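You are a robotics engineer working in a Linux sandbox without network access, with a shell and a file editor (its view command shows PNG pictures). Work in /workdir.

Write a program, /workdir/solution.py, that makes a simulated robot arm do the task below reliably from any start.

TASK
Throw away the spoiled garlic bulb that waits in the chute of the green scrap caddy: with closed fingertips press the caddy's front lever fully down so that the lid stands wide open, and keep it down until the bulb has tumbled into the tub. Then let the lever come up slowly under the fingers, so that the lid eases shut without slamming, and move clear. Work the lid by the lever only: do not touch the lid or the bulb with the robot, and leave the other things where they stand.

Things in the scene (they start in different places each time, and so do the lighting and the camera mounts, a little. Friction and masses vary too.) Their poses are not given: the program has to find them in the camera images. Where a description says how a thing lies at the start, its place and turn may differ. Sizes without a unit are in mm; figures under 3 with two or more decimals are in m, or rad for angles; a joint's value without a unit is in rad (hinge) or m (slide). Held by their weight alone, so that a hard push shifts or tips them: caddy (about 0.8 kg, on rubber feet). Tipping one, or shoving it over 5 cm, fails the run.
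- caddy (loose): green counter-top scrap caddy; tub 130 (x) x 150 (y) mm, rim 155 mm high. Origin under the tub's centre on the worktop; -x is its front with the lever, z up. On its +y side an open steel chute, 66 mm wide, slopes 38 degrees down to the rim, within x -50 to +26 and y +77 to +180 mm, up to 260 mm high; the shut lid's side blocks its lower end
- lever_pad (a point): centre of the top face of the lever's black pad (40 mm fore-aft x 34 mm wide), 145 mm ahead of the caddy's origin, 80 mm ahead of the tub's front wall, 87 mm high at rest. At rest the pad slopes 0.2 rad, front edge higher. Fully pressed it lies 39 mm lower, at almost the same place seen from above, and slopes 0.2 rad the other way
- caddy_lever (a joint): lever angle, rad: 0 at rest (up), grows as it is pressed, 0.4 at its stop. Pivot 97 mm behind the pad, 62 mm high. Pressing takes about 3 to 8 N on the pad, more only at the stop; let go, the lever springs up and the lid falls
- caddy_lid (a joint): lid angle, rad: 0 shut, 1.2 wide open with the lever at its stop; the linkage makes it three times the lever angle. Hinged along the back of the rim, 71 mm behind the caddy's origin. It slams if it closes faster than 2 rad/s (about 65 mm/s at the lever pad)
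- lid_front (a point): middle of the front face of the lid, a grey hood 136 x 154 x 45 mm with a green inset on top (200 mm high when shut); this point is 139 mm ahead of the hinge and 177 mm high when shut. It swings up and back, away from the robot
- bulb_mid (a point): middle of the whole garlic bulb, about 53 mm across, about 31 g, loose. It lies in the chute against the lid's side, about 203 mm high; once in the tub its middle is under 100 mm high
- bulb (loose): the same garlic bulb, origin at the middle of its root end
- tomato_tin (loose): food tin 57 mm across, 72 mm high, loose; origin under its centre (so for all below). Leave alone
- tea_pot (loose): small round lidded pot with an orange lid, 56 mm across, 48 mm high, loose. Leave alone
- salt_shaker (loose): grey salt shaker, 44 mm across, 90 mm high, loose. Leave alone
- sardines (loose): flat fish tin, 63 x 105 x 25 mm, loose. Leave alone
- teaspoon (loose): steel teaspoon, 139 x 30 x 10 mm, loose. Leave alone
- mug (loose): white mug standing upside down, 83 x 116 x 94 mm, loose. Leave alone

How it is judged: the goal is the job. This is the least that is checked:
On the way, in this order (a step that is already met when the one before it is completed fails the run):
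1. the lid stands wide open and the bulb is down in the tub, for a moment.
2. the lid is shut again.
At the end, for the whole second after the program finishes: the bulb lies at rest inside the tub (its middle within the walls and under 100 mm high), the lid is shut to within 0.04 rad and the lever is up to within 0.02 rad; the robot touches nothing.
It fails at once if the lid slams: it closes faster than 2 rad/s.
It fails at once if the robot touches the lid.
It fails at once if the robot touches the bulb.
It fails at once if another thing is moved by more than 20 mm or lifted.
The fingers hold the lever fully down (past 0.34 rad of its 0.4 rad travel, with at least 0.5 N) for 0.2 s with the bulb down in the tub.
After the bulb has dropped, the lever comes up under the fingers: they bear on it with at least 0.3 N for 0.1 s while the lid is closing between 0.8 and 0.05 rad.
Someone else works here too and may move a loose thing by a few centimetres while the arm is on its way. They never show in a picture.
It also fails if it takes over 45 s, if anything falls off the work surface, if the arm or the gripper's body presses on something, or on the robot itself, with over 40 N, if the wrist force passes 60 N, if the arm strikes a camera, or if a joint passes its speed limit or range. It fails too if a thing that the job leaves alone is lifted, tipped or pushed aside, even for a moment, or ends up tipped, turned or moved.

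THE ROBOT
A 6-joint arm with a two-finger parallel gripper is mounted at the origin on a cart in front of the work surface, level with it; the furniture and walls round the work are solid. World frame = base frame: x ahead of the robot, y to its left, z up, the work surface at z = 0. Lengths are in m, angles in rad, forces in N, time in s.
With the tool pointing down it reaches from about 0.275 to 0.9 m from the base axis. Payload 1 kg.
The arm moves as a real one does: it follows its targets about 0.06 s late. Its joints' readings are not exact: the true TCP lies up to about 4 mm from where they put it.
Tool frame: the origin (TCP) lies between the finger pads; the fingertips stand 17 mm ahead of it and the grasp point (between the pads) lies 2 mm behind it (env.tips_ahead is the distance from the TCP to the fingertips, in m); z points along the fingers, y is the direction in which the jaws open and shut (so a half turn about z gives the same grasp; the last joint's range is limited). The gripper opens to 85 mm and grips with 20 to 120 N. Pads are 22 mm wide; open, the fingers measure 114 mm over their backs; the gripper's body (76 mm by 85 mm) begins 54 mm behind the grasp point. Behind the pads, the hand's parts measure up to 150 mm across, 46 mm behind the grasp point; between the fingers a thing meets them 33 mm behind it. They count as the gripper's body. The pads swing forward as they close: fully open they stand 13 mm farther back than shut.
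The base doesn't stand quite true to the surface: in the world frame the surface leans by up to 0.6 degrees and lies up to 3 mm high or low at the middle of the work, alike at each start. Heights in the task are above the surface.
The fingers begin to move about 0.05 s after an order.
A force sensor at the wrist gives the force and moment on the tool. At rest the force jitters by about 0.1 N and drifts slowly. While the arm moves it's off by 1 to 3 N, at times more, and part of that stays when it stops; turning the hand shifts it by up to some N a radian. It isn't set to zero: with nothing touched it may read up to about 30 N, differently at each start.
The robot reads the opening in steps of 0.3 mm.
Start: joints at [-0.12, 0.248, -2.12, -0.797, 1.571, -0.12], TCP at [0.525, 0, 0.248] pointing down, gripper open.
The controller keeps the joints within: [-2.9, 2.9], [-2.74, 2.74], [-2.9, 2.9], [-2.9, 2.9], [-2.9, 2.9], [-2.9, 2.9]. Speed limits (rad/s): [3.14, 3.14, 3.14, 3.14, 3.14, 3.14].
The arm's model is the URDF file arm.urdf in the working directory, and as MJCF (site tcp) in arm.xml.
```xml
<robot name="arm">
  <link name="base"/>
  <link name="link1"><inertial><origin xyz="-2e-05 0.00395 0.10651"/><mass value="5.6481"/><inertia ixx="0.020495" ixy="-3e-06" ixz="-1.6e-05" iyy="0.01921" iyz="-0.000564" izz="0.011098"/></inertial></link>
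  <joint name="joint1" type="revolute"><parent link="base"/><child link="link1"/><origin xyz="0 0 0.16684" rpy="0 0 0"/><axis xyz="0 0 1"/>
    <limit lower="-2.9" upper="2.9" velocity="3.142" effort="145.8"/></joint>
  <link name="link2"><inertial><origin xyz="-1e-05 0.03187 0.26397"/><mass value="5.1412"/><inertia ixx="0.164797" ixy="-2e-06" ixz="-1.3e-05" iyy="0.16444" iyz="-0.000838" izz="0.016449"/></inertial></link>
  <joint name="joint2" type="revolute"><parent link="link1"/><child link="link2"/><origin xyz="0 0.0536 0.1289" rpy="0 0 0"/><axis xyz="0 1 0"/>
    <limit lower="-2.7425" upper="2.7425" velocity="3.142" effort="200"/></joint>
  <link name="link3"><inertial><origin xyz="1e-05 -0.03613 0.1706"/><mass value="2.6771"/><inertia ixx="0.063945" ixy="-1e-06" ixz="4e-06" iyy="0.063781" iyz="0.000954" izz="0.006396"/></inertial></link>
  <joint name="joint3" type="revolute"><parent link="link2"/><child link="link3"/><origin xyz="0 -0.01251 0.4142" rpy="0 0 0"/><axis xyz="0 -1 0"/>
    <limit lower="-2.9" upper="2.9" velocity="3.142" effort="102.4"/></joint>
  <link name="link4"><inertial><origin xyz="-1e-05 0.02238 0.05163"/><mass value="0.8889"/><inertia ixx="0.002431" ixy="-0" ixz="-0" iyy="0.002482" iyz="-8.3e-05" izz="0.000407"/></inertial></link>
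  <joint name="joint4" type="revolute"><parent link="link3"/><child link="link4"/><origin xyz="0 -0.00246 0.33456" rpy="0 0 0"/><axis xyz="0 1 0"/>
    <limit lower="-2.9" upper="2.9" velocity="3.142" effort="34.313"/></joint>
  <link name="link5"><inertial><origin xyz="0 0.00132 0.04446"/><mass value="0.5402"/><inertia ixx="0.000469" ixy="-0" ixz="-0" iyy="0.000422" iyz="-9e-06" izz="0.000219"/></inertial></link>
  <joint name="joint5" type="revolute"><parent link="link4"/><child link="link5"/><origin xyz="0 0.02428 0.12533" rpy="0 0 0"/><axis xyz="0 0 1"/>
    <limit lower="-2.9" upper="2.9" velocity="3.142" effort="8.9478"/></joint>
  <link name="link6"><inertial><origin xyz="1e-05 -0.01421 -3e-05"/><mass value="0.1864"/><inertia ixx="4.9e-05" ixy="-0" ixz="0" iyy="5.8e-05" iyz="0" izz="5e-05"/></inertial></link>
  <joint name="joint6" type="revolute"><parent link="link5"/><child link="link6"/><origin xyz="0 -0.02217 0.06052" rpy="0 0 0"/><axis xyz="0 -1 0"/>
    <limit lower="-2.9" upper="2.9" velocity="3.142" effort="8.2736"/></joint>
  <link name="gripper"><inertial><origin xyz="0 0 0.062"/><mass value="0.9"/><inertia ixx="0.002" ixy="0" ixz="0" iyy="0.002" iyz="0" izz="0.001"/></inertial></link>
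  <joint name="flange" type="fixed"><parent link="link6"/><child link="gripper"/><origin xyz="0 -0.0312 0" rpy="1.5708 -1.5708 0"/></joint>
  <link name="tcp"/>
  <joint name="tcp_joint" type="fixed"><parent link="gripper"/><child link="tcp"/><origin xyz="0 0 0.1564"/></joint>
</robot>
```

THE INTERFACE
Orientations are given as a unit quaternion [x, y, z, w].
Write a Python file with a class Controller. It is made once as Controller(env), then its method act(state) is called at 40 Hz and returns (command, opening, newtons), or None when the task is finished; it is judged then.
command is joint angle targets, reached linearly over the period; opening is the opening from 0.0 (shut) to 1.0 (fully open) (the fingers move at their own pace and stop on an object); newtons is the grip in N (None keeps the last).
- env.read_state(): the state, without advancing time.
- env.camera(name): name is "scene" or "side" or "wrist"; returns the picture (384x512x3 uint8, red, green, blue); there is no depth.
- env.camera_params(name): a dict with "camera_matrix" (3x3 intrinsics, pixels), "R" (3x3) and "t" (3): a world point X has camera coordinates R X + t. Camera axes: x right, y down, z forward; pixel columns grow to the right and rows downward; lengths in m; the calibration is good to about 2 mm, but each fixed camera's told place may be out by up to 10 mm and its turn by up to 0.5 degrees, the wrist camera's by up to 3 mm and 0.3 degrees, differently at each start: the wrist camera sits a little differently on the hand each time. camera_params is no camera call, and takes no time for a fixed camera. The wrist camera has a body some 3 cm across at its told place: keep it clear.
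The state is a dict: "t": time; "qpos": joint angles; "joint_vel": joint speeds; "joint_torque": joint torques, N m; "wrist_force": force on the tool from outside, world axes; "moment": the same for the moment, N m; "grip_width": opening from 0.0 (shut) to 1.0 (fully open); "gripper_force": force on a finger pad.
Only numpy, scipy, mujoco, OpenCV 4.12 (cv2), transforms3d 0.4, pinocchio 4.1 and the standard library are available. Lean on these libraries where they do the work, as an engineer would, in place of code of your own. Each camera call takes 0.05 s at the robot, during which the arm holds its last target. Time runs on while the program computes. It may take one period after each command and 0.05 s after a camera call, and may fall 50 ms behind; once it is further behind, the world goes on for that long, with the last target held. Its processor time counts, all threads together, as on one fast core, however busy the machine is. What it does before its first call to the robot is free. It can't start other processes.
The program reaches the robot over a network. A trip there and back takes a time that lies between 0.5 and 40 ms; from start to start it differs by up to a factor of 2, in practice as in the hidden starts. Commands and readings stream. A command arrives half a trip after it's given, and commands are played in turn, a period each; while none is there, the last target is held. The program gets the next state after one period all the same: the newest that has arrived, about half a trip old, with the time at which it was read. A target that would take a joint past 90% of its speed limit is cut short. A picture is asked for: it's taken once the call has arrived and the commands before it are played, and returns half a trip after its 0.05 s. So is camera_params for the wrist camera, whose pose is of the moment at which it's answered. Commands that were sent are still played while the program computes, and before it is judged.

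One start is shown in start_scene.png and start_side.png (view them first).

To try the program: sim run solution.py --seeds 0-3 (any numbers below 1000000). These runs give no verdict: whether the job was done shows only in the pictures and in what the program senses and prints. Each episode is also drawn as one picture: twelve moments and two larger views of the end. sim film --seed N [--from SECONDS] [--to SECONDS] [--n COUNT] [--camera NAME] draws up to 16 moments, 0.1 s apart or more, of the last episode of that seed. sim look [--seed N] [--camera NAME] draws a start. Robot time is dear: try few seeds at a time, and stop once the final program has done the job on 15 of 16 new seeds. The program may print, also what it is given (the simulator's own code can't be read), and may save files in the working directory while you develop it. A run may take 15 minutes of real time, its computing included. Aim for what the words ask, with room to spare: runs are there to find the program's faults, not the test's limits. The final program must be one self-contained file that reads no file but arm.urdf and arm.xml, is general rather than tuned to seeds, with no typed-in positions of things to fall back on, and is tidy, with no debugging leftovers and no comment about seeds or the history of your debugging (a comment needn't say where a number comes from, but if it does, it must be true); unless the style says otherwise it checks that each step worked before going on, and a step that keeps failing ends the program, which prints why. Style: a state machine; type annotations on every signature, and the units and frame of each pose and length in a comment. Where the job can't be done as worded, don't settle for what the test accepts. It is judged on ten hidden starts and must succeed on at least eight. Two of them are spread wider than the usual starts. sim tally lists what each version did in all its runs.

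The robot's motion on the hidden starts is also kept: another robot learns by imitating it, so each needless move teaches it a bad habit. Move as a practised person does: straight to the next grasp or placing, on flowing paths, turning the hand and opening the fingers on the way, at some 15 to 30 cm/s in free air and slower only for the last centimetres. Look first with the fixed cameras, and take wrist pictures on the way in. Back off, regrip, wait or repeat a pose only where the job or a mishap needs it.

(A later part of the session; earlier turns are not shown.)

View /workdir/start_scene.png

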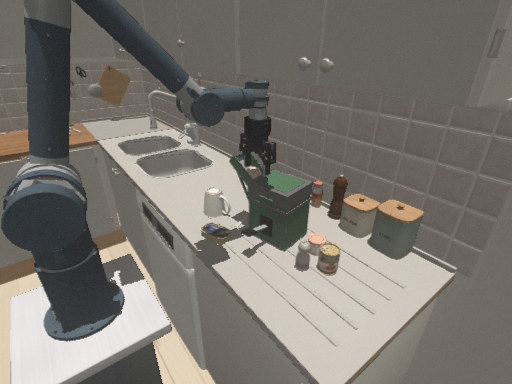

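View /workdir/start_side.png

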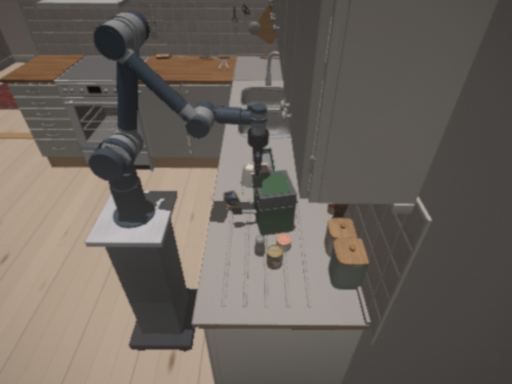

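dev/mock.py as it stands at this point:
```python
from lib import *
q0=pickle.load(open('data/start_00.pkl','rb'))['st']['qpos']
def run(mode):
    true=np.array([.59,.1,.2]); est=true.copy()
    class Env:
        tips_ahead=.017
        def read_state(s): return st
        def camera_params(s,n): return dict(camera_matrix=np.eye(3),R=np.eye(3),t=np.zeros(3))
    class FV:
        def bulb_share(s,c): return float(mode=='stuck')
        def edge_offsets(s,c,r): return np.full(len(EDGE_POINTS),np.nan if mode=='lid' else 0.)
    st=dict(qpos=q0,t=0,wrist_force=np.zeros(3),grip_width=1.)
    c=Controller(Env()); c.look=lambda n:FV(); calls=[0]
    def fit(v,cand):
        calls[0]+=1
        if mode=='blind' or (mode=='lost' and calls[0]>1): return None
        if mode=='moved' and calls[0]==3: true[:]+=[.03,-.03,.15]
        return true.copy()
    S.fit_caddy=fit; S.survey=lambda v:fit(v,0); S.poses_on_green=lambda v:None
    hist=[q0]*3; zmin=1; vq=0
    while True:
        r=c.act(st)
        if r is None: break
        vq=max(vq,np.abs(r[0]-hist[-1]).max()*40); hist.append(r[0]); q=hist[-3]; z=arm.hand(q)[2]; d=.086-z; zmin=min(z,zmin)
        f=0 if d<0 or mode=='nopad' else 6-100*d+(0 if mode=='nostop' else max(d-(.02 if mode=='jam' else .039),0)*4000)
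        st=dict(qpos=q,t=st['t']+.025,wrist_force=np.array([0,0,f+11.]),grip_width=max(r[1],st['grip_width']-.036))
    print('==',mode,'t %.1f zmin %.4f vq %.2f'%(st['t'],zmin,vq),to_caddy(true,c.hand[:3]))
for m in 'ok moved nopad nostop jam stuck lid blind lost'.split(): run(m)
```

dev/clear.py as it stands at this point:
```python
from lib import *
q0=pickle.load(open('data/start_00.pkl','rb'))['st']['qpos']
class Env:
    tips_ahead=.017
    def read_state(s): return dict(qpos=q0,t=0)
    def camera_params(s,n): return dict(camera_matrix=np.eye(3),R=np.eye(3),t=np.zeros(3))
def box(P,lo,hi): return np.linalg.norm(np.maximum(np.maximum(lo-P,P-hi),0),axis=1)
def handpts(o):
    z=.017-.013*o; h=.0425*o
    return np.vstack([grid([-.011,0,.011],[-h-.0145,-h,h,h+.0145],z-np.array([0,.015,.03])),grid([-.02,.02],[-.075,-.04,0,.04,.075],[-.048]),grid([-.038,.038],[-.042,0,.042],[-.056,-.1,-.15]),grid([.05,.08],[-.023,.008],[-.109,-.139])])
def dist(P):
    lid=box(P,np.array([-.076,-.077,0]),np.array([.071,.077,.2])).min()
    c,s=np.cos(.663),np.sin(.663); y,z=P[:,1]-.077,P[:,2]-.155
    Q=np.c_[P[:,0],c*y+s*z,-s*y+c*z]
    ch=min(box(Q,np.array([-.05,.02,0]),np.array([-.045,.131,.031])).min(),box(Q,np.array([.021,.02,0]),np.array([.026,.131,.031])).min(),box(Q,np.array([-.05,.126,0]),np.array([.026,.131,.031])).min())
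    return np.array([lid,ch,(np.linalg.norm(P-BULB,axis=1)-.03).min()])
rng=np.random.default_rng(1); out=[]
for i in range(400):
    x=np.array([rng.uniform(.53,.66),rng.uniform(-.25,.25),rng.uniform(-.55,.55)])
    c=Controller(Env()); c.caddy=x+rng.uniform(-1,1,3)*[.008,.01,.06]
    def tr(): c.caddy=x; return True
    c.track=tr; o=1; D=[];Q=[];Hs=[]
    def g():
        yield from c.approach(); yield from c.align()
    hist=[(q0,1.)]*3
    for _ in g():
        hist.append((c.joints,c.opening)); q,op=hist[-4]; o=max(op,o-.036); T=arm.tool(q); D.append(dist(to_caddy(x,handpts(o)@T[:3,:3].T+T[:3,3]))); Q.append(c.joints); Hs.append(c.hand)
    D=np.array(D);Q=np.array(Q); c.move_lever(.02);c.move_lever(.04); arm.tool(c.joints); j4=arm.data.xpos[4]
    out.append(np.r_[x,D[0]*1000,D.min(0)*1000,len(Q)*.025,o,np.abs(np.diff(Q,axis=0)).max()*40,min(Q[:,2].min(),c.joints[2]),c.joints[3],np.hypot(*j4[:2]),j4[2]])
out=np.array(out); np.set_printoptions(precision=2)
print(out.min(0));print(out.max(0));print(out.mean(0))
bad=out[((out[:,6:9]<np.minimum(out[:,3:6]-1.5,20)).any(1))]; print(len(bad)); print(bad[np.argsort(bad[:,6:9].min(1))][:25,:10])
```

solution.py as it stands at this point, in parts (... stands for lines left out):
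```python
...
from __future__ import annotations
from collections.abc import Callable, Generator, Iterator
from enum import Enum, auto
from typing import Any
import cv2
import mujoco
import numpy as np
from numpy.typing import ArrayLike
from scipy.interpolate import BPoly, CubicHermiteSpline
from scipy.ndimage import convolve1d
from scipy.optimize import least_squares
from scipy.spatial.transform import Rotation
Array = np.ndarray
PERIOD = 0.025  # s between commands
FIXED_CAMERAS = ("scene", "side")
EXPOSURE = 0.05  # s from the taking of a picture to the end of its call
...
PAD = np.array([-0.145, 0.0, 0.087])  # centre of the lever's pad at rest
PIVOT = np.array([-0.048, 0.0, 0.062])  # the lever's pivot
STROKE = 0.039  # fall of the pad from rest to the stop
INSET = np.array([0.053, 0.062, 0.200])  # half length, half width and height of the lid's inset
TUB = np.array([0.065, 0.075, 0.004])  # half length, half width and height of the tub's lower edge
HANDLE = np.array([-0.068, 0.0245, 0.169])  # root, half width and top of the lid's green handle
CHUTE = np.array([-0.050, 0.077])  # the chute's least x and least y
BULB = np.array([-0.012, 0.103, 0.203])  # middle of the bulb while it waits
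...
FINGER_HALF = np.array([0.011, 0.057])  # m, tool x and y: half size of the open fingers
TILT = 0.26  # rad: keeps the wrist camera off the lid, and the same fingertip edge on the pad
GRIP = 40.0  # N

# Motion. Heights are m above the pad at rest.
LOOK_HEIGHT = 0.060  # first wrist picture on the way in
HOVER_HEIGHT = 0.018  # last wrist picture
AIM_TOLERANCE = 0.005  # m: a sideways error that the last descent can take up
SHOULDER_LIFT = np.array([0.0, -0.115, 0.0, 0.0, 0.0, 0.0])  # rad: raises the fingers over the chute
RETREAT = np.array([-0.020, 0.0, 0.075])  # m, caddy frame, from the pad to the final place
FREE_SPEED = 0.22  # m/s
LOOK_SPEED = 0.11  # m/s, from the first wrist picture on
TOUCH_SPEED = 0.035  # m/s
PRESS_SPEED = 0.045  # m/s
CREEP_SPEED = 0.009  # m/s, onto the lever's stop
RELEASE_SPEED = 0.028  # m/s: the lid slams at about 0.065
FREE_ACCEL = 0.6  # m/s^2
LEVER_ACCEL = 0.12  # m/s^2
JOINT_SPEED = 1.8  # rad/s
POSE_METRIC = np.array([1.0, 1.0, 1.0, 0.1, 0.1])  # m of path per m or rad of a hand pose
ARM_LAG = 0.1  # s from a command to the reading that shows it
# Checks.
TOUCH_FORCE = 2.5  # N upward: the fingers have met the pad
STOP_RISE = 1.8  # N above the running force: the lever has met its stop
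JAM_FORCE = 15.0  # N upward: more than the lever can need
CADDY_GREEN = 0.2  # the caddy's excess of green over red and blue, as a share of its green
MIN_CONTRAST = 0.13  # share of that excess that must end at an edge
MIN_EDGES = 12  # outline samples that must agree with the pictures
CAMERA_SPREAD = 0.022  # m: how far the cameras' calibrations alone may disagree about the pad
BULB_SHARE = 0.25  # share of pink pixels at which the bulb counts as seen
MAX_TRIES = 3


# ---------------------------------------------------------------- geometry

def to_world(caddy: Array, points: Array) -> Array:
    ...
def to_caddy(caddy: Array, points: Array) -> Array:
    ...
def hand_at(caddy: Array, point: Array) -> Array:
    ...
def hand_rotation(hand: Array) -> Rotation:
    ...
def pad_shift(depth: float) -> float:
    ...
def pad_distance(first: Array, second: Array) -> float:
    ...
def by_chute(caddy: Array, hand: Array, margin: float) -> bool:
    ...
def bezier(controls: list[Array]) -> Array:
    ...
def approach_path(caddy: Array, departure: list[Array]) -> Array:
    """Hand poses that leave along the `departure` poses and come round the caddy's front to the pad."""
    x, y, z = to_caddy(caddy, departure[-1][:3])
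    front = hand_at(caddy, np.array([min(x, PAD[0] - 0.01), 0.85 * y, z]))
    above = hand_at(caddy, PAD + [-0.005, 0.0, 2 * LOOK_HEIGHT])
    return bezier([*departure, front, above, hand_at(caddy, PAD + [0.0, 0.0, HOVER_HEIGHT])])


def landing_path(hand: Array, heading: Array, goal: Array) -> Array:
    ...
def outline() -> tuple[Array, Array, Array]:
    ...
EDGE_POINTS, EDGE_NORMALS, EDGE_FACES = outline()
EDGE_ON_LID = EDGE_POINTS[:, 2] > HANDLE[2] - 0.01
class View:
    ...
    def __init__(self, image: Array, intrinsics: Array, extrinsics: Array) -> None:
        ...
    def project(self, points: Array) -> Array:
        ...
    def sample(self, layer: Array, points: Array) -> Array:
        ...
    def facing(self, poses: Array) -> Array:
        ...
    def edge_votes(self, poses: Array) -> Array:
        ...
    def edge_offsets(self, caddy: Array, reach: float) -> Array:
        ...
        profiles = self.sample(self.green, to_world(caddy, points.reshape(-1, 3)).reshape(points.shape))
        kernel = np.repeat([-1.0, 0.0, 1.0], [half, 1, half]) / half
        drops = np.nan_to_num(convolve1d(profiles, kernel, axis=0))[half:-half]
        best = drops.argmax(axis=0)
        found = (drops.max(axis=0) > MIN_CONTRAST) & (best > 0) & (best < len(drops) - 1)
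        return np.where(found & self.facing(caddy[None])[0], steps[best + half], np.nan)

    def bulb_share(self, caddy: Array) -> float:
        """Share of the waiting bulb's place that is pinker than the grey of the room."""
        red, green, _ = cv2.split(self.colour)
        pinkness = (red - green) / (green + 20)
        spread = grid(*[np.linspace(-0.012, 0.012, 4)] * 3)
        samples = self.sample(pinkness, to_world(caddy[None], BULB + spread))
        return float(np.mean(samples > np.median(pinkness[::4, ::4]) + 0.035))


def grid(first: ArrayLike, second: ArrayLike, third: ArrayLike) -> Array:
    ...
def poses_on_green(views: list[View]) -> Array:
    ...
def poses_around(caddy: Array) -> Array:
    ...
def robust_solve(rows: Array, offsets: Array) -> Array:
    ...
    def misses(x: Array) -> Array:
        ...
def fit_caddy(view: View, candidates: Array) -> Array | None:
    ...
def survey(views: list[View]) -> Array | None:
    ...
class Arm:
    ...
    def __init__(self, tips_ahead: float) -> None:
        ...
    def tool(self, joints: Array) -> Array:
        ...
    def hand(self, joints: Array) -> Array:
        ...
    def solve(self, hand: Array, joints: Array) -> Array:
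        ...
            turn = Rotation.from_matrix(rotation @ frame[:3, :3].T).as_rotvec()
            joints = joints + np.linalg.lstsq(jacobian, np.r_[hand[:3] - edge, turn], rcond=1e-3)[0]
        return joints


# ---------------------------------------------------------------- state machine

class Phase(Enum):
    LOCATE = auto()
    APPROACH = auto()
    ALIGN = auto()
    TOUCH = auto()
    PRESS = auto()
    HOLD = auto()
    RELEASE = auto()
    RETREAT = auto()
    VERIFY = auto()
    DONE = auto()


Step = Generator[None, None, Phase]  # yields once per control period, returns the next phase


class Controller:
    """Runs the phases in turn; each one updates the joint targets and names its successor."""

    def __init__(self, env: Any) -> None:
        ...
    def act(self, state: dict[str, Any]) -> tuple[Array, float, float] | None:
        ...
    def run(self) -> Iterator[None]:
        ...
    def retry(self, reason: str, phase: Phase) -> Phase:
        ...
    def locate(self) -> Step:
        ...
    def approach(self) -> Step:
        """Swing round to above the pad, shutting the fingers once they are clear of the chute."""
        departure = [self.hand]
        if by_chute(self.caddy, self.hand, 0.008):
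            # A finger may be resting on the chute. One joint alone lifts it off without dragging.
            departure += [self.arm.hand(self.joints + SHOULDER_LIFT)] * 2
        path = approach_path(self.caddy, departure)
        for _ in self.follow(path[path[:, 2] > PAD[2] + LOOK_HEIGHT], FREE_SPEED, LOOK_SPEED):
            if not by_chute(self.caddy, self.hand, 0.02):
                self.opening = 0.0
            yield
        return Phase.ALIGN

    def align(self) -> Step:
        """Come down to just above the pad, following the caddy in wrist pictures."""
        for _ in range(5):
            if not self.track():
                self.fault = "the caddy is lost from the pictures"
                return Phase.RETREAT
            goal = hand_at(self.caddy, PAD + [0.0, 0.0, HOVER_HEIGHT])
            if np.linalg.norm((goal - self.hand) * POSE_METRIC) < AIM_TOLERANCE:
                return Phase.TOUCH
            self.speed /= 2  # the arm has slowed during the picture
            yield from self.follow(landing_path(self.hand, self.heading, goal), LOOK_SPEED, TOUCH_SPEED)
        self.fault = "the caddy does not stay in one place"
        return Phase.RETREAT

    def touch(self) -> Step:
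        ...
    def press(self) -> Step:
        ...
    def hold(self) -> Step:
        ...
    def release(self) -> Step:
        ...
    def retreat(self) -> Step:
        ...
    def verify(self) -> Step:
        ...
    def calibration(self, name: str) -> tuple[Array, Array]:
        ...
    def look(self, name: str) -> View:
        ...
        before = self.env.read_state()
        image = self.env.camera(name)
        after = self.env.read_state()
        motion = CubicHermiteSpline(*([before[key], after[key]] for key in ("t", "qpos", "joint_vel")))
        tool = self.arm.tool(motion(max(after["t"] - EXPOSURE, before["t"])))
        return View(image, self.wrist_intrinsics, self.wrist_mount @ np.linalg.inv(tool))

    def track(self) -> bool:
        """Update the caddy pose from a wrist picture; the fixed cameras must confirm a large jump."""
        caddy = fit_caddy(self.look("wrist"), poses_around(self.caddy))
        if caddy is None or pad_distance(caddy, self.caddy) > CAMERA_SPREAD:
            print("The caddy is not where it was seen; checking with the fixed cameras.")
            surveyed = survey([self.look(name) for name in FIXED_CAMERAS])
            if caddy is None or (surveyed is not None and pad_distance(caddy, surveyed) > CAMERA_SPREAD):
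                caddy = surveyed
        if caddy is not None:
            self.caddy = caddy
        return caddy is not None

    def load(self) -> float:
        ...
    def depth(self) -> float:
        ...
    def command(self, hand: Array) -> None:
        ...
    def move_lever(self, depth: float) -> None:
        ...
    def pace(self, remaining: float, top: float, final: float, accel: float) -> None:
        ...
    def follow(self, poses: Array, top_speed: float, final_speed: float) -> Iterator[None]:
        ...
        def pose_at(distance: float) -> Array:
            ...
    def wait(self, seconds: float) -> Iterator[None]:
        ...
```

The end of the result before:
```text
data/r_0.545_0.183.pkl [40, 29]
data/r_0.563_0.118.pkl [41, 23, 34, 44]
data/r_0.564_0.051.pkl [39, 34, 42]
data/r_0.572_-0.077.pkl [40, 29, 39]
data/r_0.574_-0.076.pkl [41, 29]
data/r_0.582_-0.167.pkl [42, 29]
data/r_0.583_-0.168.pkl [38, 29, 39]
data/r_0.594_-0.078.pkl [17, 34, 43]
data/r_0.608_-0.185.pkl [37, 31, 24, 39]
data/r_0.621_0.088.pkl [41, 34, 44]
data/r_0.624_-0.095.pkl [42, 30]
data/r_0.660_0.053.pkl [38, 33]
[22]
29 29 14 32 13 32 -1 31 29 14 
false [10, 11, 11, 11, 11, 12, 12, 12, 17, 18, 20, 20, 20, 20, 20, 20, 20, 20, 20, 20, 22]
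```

```bash
cd /workdir; python - <<'E'
s=open('solution.py').read()
def rep(a,b):
    global s
    assert s.count(a)==1,(a,s.count(a)); s=s.replace(a,b)
a=s.index('    def track('); b=s.index('    def load(')
s=s[:a]+'''    def track(self) -> Fix:
        """Update the caddy pose from a wrist picture, asking the fixed cameras if that is unclear."""
        view = self.look("wrist")
        caddy = fit_caddy(view, poses_around(self.caddy))
        if caddy is not None and (view.support(caddy).sum() >= FIRM_EDGES
                                  or pad_distance(caddy, self.caddy) < AIM_TOLERANCE):
            self.caddy = caddy
            return Fix.FIRM
        print("The wrist picture is unclear; checking with the fixed cameras.")
        surveyed = survey([self.look(name) for name in FIXED_CAMERAS])
        if surveyed is None:
            return Fix.LOST
        agreed = caddy is not None and pad_distance(caddy, surveyed) < SURVEY_ERROR
        self.caddy = caddy if agreed else surveyed
        return Fix.ROUGH

'''+s[b:]
rep("CAMERA_SPREAD = 0.022  # m: how far the cameras' calibrations alone may disagree about the pad\n","FIRM_EDGES = 24  # outline samples with which a wrist picture is trusted by itself\nSURVEY_ERROR = 0.035  # m: how far the fixed cameras may misplace the pad\n")
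rep("            if not self.track():\n","            fix = self.track()\n            if fix is Fix.LOST:\n")
rep("if np.linalg.norm((goal - self.hand) * POSE_METRIC) < AIM_TOLERANCE:","if fix is Fix.FIRM and np.linalg.norm((goal - self.hand) * POSE_METRIC) < AIM_TOLERANCE:")
rep('"the caddy does not stay in one place"','"the wrist camera cannot pin the pad down"')
rep("Step = Generator",'''class Fix(Enum):
    """How well the caddy's pose is known."""
    FIRM = auto()  # well enough to press
    ROUGH = auto()  # well enough to move for another look
    LOST = auto()


Step = Generator''')
rep("class Phase(Enum):\n",'class Phase(Enum):\n    """The states of the controller, in their usual order."""\n')
rep("    def bulb_share(",'''    def support(self, caddy: Array) -> Array:
        """Per outline sample: whether the picture shows it within 3 mm of its place."""
        return np.abs(self.edge_offsets(caddy, 0.005)) < 0.003

    def bulb_share(''')
rep("by_chute(self.caddy, self.hand, 0.008)","by_chute(self.caddy, self.hand, 0.015)")
rep("by_chute(self.caddy, self.hand, 0.02)","by_chute(self.caddy, self.hand, 0.03)")
rep("PAD + [-0.005, 0.0, 2 * LOOK_HEIGHT]","PAD + [-0.02, 0.0, 2 * LOOK_HEIGHT]")
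open('solution.py','w').write(s)
E
sed -i 's/        def bulb_share(s,c)/        def support(s,c): return np.ones(10 if mode=="weak" else 40)\n        def bulb_share(s,c)/; s/blind lost/blind lost weak/' dev/mock.py; python dev/mock.py | grep ==
sed -i 's/c.caddy=x; return True/c.caddy=x; return Fix.FIRM/; s/\[.008,.01,.06\]/[.02,.028,.06]/' dev/clear.py; python dev/clear.py; sim run solution.py --seeds 208,210 | grep -v drawn
```

```text
== ok t 6.2 zmin 0.0460 vq 1.63 [-0.165  0.     0.162]
== moved t 6.9 zmin 0.0460 vq 1.63 [-0.165  0.     0.162]
== nopad t 10.8 zmin 0.0717 vq 1.63 [-0.165  0.     0.162]
== nostop t 18.9 zmin 0.0400 vq 1.63 [-0.165  0.     0.162]
== jam t 12.4 zmin 0.0607 vq 1.63 [-0.165  0.     0.162]
== stuck t 25.3 zmin 0.0460 vq 1.63 [-0.165  0.     0.162]
== lid t 17.4 zmin 0.0460 vq 1.63 [-0.165  0.     0.162]
== blind t 0.9 zmin 0.2275 vq 0.00 [-0.0987 -0.0814  0.2275]
== lost t 1.6 zmin 0.1481 vq 1.63 [-0.165  0.     0.162]
== weak t 6.2 zmin 0.0460 vq 1.63 [-0.165  0.     0.162]
[ 0.53 -0.25 -0.55 40.09  0.    7.48 20.08  0.    7.48  1.25  0.    0.67 -2.85 -2.54  0.16  0.22]
[  0.66   0.25   0.55 145.2  271.72 271.55  40.84  74.03  91.97   2.85   0.     1.8   -2.27  -1.47   0.38   0.26]
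[ 0.59 -0.   -0.01 59.38 91.14 99.93 37.73 49.94 65.06  1.78  0.    1.29 -2.53 -2.03  0.25  0.23]
3
[[ 0.55 -0.23 -0.07 98.01  1.68 46.84 40.65  0.   46.84  2.27]
 [ 0.54 -0.15  0.54 40.32 19.08 19.02 28.16 10.84 19.02  2.27]
 [ 0.54 -0.23  0.47 88.24 24.59 66.03 39.28 16.11 51.28  2.58]]
seed 208: ran (7.71 s)
  peaks (forces smoothed over 0.04 s; joint_speed as a share of its limit): {'wrist_N': 8.84, 'joint_speed': 0.58}
  printed:
    The lever is at its stop, 38.2 mm down.
    Done: the chute is empty and the lid is shut.
seed 210: ran (8.42 s)
  peaks (forces smoothed over 0.04 s; joint_speed as a share of its limit): {'wrist_N': 7.91, 'joint_speed': 0.32}
  printed:
    The lever is at its stop, 39.4 mm down.
    Done: the chute is empty and the lid is shut.
2 run
```

```bash
cd /workdir; sed -i 's/PAD + \[-0.02, 0.0, 2 \* LOOK_HEIGHT\]/PAD + [-0.01, 0.0, 2 * LOOK_HEIGHT]/; s/RETREAT = np.array(\[-0.020,/RETREAT = np.array([-0.010,/' solution.py; python dev/clear.py | head -1; python dev/mock.py | grep -c ==; sim run solution.py --seeds 300-305 | grep -v drawn
```

```text
[ 0.53 -0.25 -0.55 40.09  0.    7.48 18.66  0.    7.48  1.25  0.    0.66 -2.83 -2.54  0.16  0.22]
10
seed 300: ran (7.78 s)
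  peaks (forces smoothed over 0.04 s; joint_speed as a share of its limit): {'wrist_N': 8.54, 'joint_speed': 0.58}
  printed:
    The lever is at its stop, 38.9 mm down.
    Done: the chute is empty and the lid is shut.
seed 301: ran (8.59 s)
  peaks (forces smoothed over 0.04 s; joint_speed as a share of its limit): {'wrist_N': 7.7, 'joint_speed': 0.31}
  printed:
    The lever is at its stop, 39.4 mm down.
    Done: the chute is empty and the lid is shut.
seed 302: ran (8.08 s, 0.05 s of it while the program computed)
  peaks (forces smoothed over 0.04 s; joint_speed as a share of its limit): {'wrist_N': 8.03, 'joint_speed': 0.56}
  printed:
    The lever is at its stop, 39.2 mm down.
    Done: the chute is empty and the lid is shut.
seed 303: ran (7.77 s)
  peaks (forces smoothed over 0.04 s; joint_speed as a share of its limit): {'wrist_N': 8.89, 'joint_speed': 0.58}
  printed:
    The lever is at its stop, 37.9 mm down.
    Done: the chute is empty and the lid is shut.
seed 304: ran (8.01 s)
  peaks (forces smoothed over 0.04 s; joint_speed as a share of its limit): {'wrist_N': 8.23, 'joint_speed': 0.37}
  printed:
    The lever is at its stop, 37.3 mm down.
    Done: the chute is empty and the lid is shut.
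seed 305: ran (8.19 s)
  peaks (forces smoothed over 0.04 s; joint_speed as a share of its limit): {'wrist_N': 8.48, 'joint_speed': 0.32}
  printed:
    The lever is at its stop, 38.2 mm down.
    Done: the chute is empty and the lid is shut.
6 run
```

```bash
cd /workdir; sim run solution.py --seeds 306-310 | grep -v drawn;  sim run solution.py --seeds 311-315 | grep -v drawn
python - <<'E'
import cv2,glob,numpy as np
for k,rg in enumerate((range(300,308),range(308,316))):
    rows=[]
    for s in rg:
        im=cv2.imread(sorted(glob.glob(f'pics/film_*_{s}.png'))[-1])
        t=lambda i:cv2.resize(im[(i//4)*225+55:(i//4)*225+175,(i%4)*300+85:(i%4)*300+225],(270,232),interpolation=cv2.INTER_CUBIC)
        r=np.hstack([t(0),t(2),t(5),t(6),t(7),t(11),cv2.resize(im[675:,:600],(310,232))]); cv2.putText(r,str(s),(4,20),0,.7,(0,255,255),2); rows.append(r)
    cv2.imwrite(f'pics/fin{k}.png',np.vstack(rows))
E
sim tally; awk 'length>112' solution.py; grep -n -i "seed\|debug" solution.py
```

View /workdir/pics/fin0.png

View /workdir/pics/fin1.png

```text
seed 306: ran (8.34 s)
  peaks (forces smoothed over 0.04 s; joint_speed as a share of its limit): {'wrist_N': 8.72, 'joint_speed': 0.47}
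  printed:
    The lever is at its stop, 39.1 mm down.
    Done: the chute is empty and the lid is shut.
seed 307: ran (8.27 s, 0.05 s of it while the program computed)
  peaks (forces smoothed over 0.04 s; joint_speed as a share of its limit): {'wrist_N': 7.76, 'joint_speed': 0.39}
  printed:
    The lever is at its stop, 38.1 mm down.
    Done: the chute is empty and the lid is shut.
seed 308: ran (7.73 s)
  peaks (forces smoothed over 0.04 s; joint_speed as a share of its limit): {'wrist_N': 8.8, 'joint_speed': 0.49}
  printed:
    The lever is at its stop, 37.2 mm down.
    Done: the chute is empty and the lid is shut.
seed 309: ran (7.92 s)
  peaks (forces smoothed over 0.04 s; joint_speed as a share of its limit): {'wrist_N': 8.32, 'joint_speed': 0.5}
  printed:
    The lever is at its stop, 37.8 mm down.
    Done: the chute is empty and the lid is shut.
seed 310: ran (8.02 s)
  peaks (forces smoothed over 0.04 s; joint_speed as a share of its limit): {'wrist_N': 8.83, 'joint_speed': 0.37}
  printed:
    The lever is at its stop, 37.7 mm down.
    Done: the chute is empty and the lid is shut.
5 run
seed 311: ran (8.27 s)
  peaks (forces smoothed over 0.04 s; joint_speed as a share of its limit): {'wrist_N': 8.8, 'joint_speed': 0.38}
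  printed:
    The lever is at its stop, 38.2 mm down.
    Done: the chute is empty and the lid is shut.
seed 312: ran (8.15 s)
  peaks (forces smoothed over 0.04 s; joint_speed as a share of its limit): {'wrist_N': 8.19, 'joint_speed': 0.45}
  printed:
    The lever is at its stop, 38.7 mm down.
    Done: the chute is empty and the lid is shut.
seed 313: ran (8.01 s)
  peaks (forces smoothed over 0.04 s; joint_speed as a share of its limit): {'wrist_N': 8.45, 'joint_speed': 0.45}
  printed:
    The lever is at its stop, 37.3 mm down.
    Done: the chute is empty and the lid is shut.
seed 314: ran (7.69 s)
  peaks (forces smoothed over 0.04 s; joint_speed as a share of its limit): {'wrist_N': 8.28, 'joint_speed': 0.58}
  printed:
    The lever is at its stop, 38.3 mm down.
    Done: the chute is empty and the lid is shut.
seed 315: ran (8.13 s)
  peaks (forces smoothed over 0.04 s; joint_speed as a share of its limit): {'wrist_N': 8.33, 'joint_speed': 0.38}
  printed:
    The lever is at its stop, 39.1 mm down.
    Done: the chute is empty and the lid is shut.
5 run
versions 1-2: 13 runs
version 3, dev/logged.py: 3 runs, on seeds 0,3,9; peak wrist force 9 N, highest fall 164 mm, largest shift of a thing to be left alone 0 mm
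version 4, dev/logged.py: 6 runs, on seeds 3,5,7,9-11; peak wrist force 9 N, highest fall 154 mm, largest shift of a thing to be left alone 0 mm
version 5, dev/logged.py: 4 runs, on seeds 3,9,12-13; peak wrist force 9 N, highest fall 145 mm, largest shift of a thing to be left alone 0 mm
version 6, dev/inj.py: 1 runs, on seeds 20; peak wrist force 8 N, highest fall 161 mm, largest shift of a thing to be left alone 0 mm
version 7, dev/inj.py: 1 runs, on seeds 21; peak wrist force 8 N, highest fall 123 mm, largest shift of a thing to be left alone 0 mm
version 8, dev/inj.py: 1 runs, on seeds 22; peak wrist force 8 N, highest fall 136 mm, largest shift of a thing to be left alone 0 mm
version 9, solution.py: 4 runs, on seeds 100-103; peak wrist force 8 N, highest fall 151 mm, largest shift of a thing to be left alone 0 mm
version 10, dev/inj.py: 1 runs, on seeds 20; peak wrist force 8 N, highest fall 162 mm, largest shift of a thing to be left alone 0 mm
version 11, solution.py: 16 runs, on seeds 200-215; peak wrist force 16 N, highest fall 163 mm, largest shift of a thing to be left alone 0 mm
version 12, dev/short.py: 2 runs, on seeds 208,210; peak wrist force 3 N, highest fall 0 mm, largest shift of a thing to be left alone 0 mm
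version 13, solution.py: 2 runs, on seeds 208,210; peak wrist force 9 N, highest fall 146 mm, largest shift of a thing to be left alone 0 mm
version 14, solution.py as it stands: 16 runs, on seeds 300-315; peak wrist force 9 N, highest fall 165 mm, largest shift of a thing to be left alone 0 mm
```

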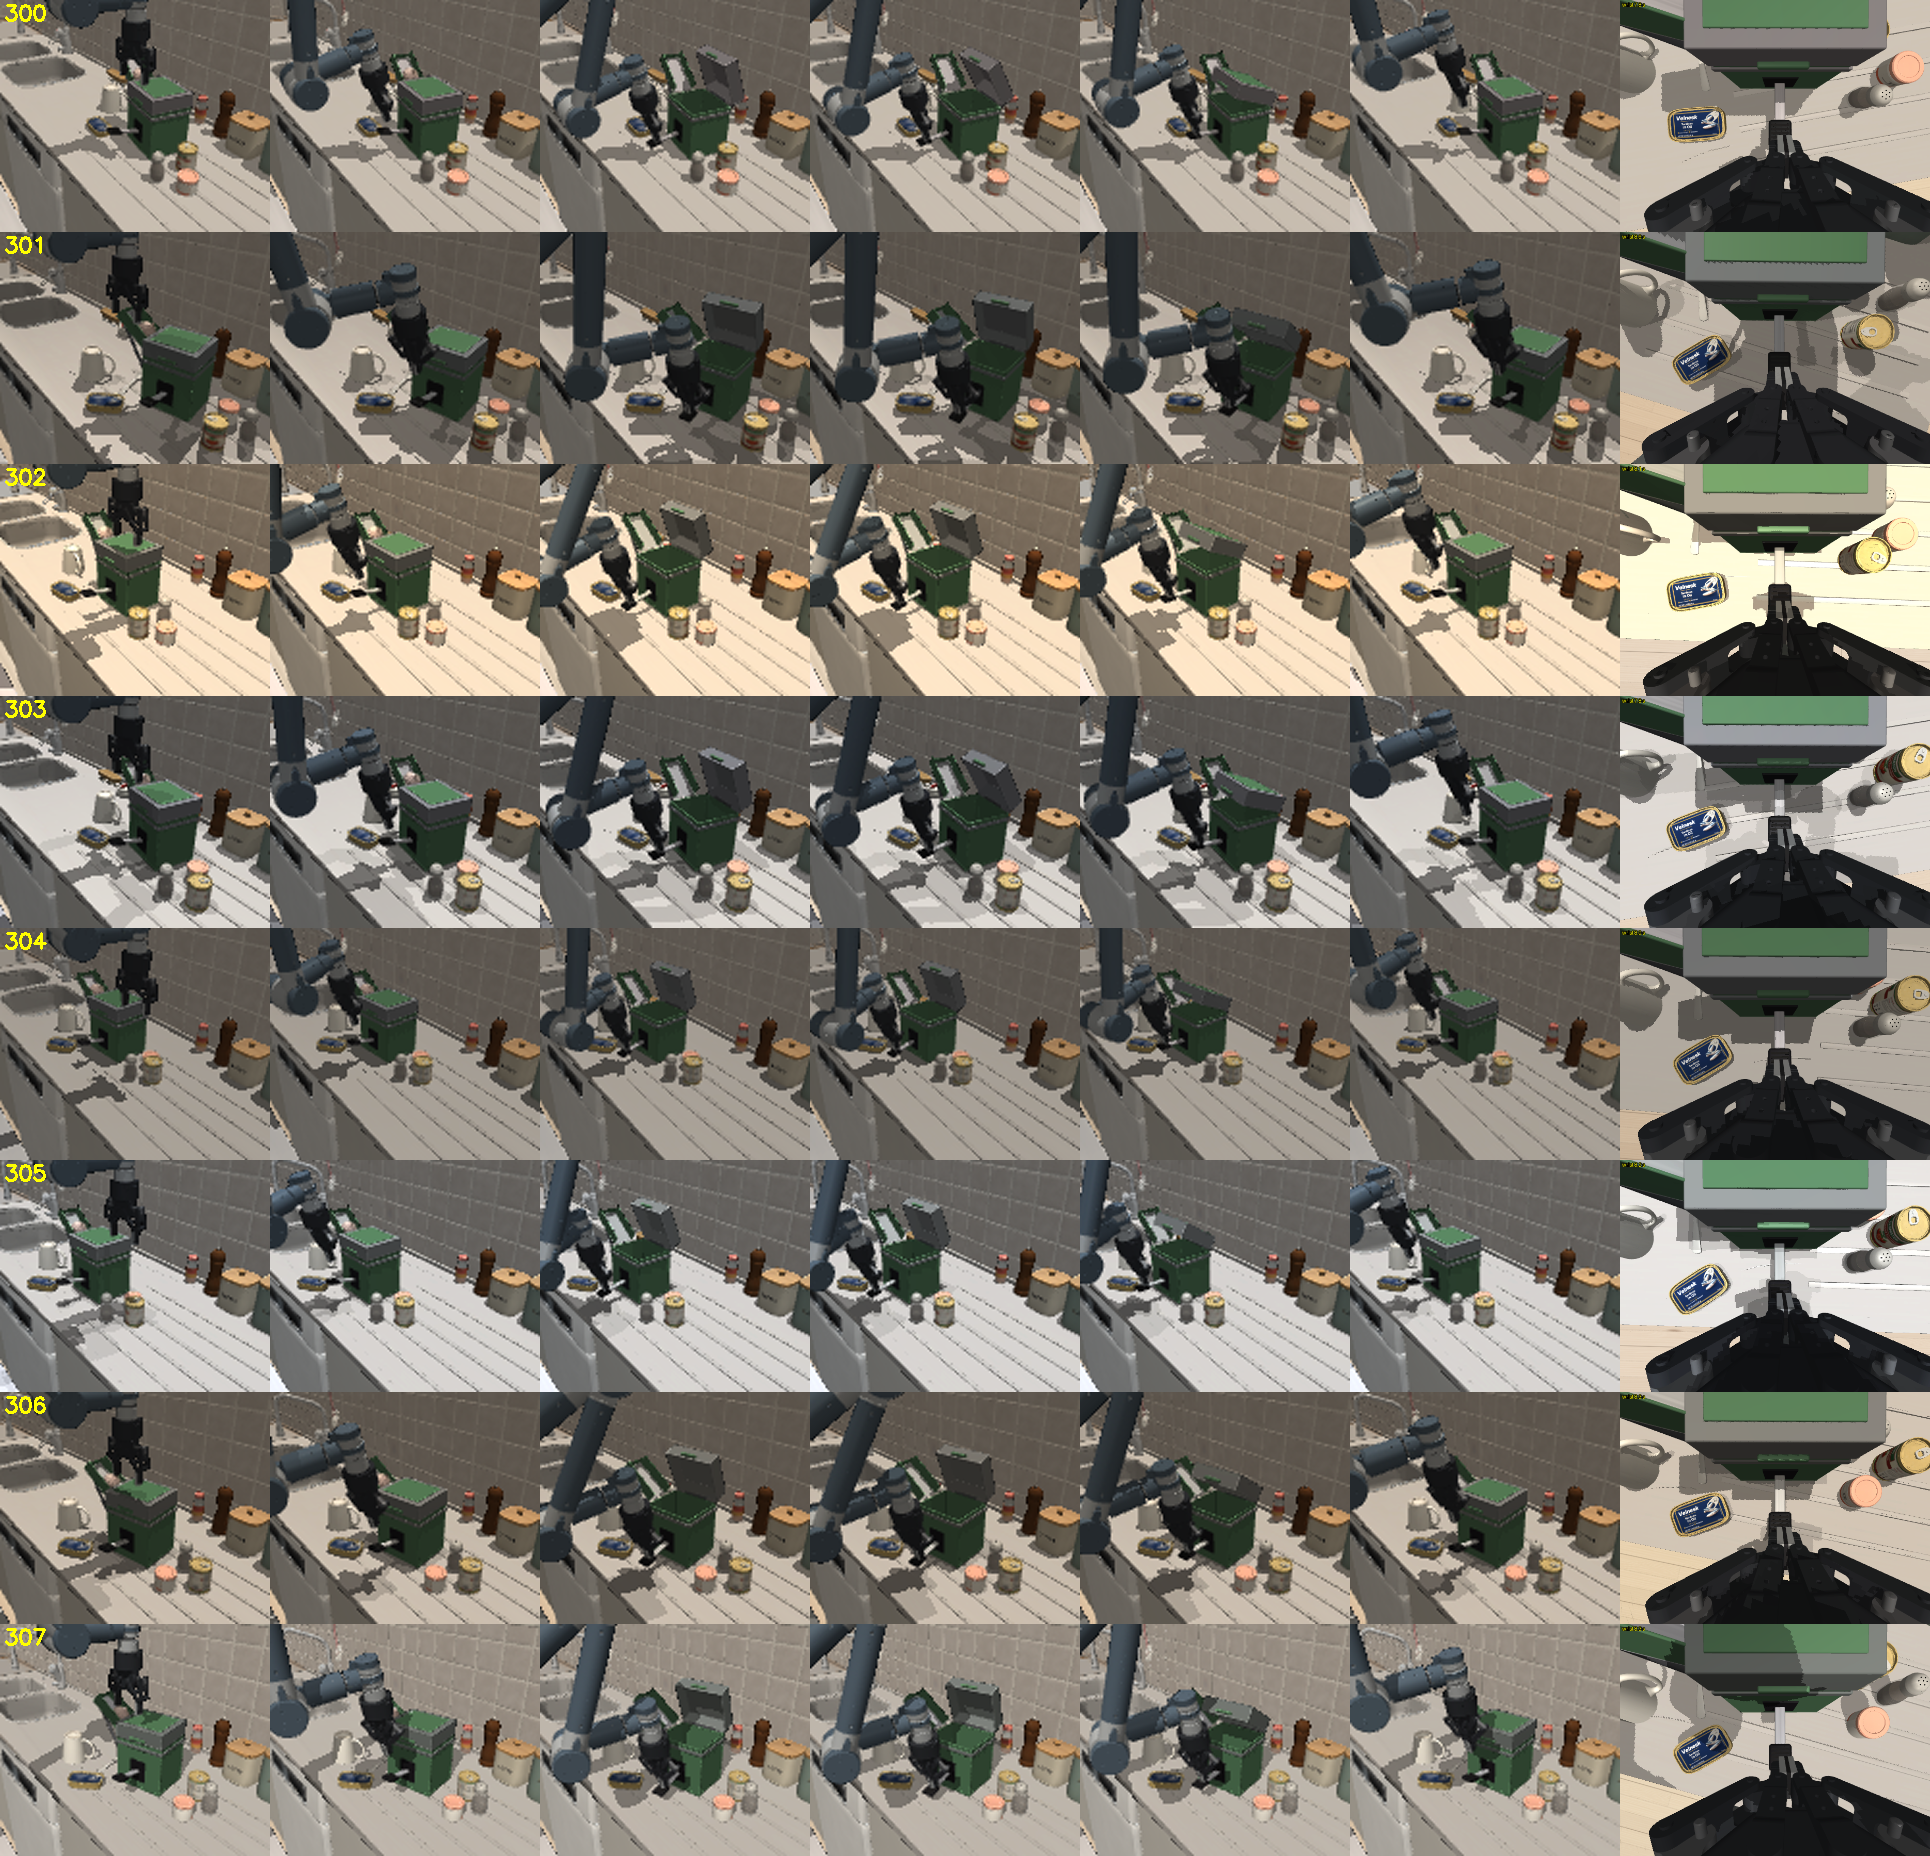

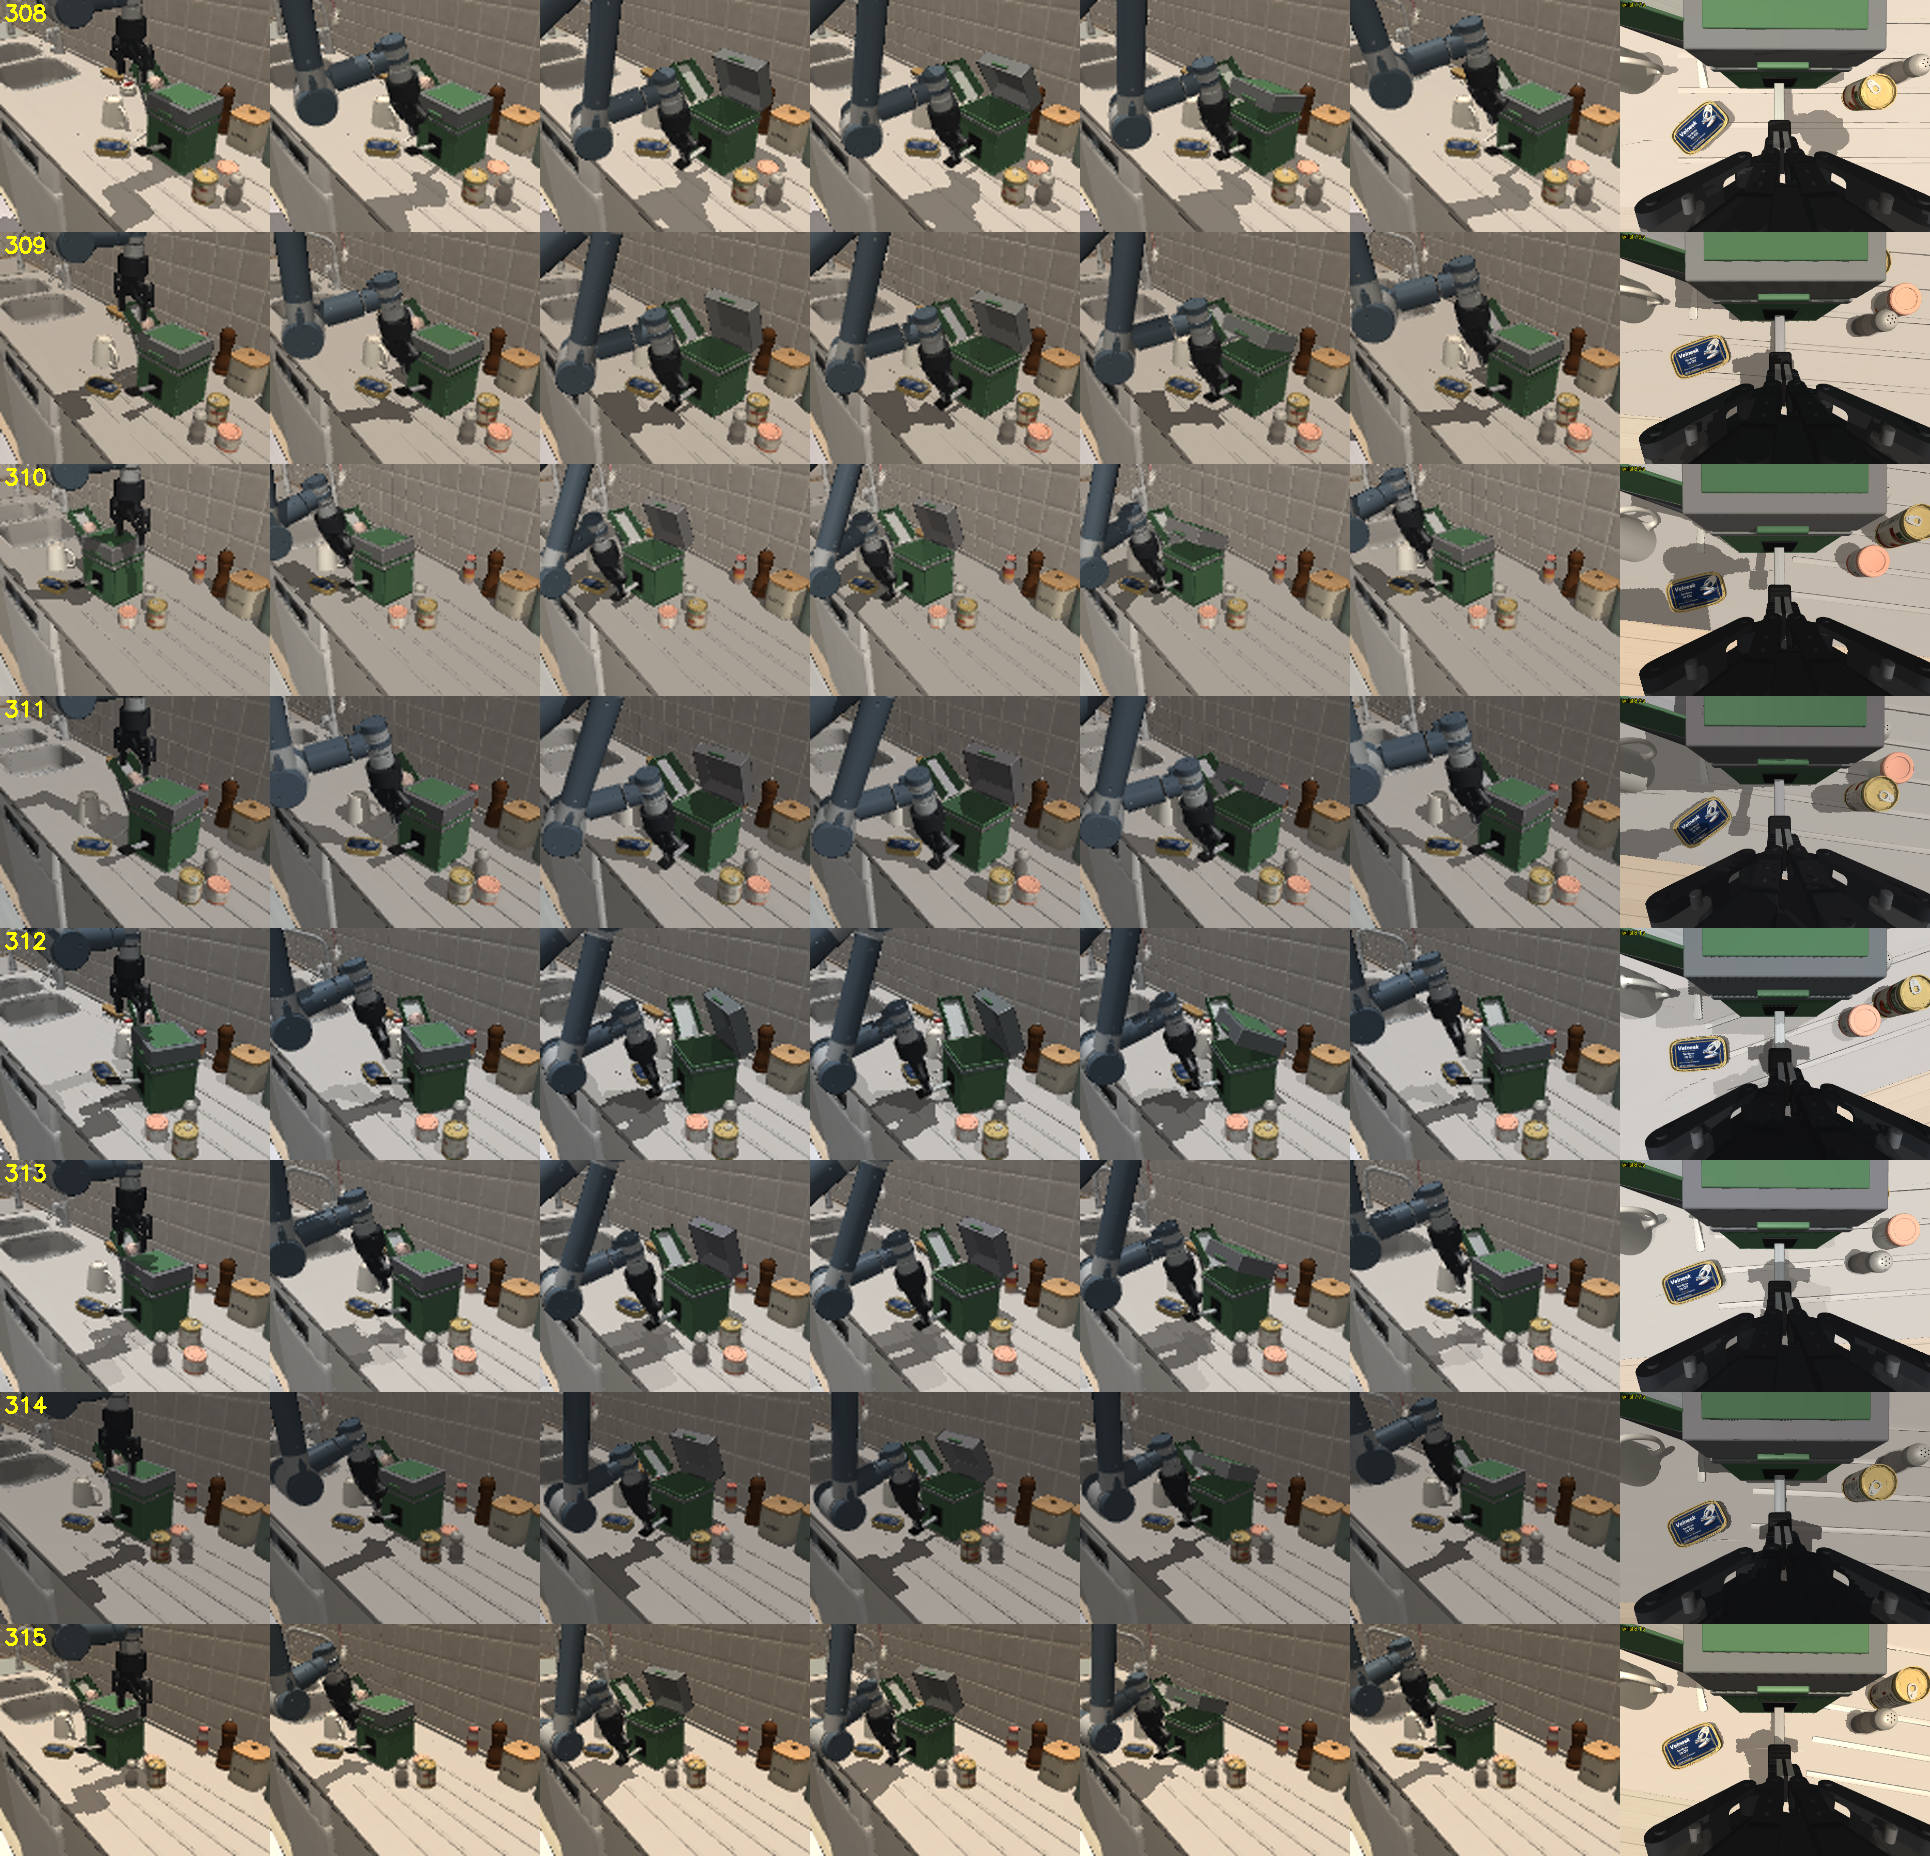

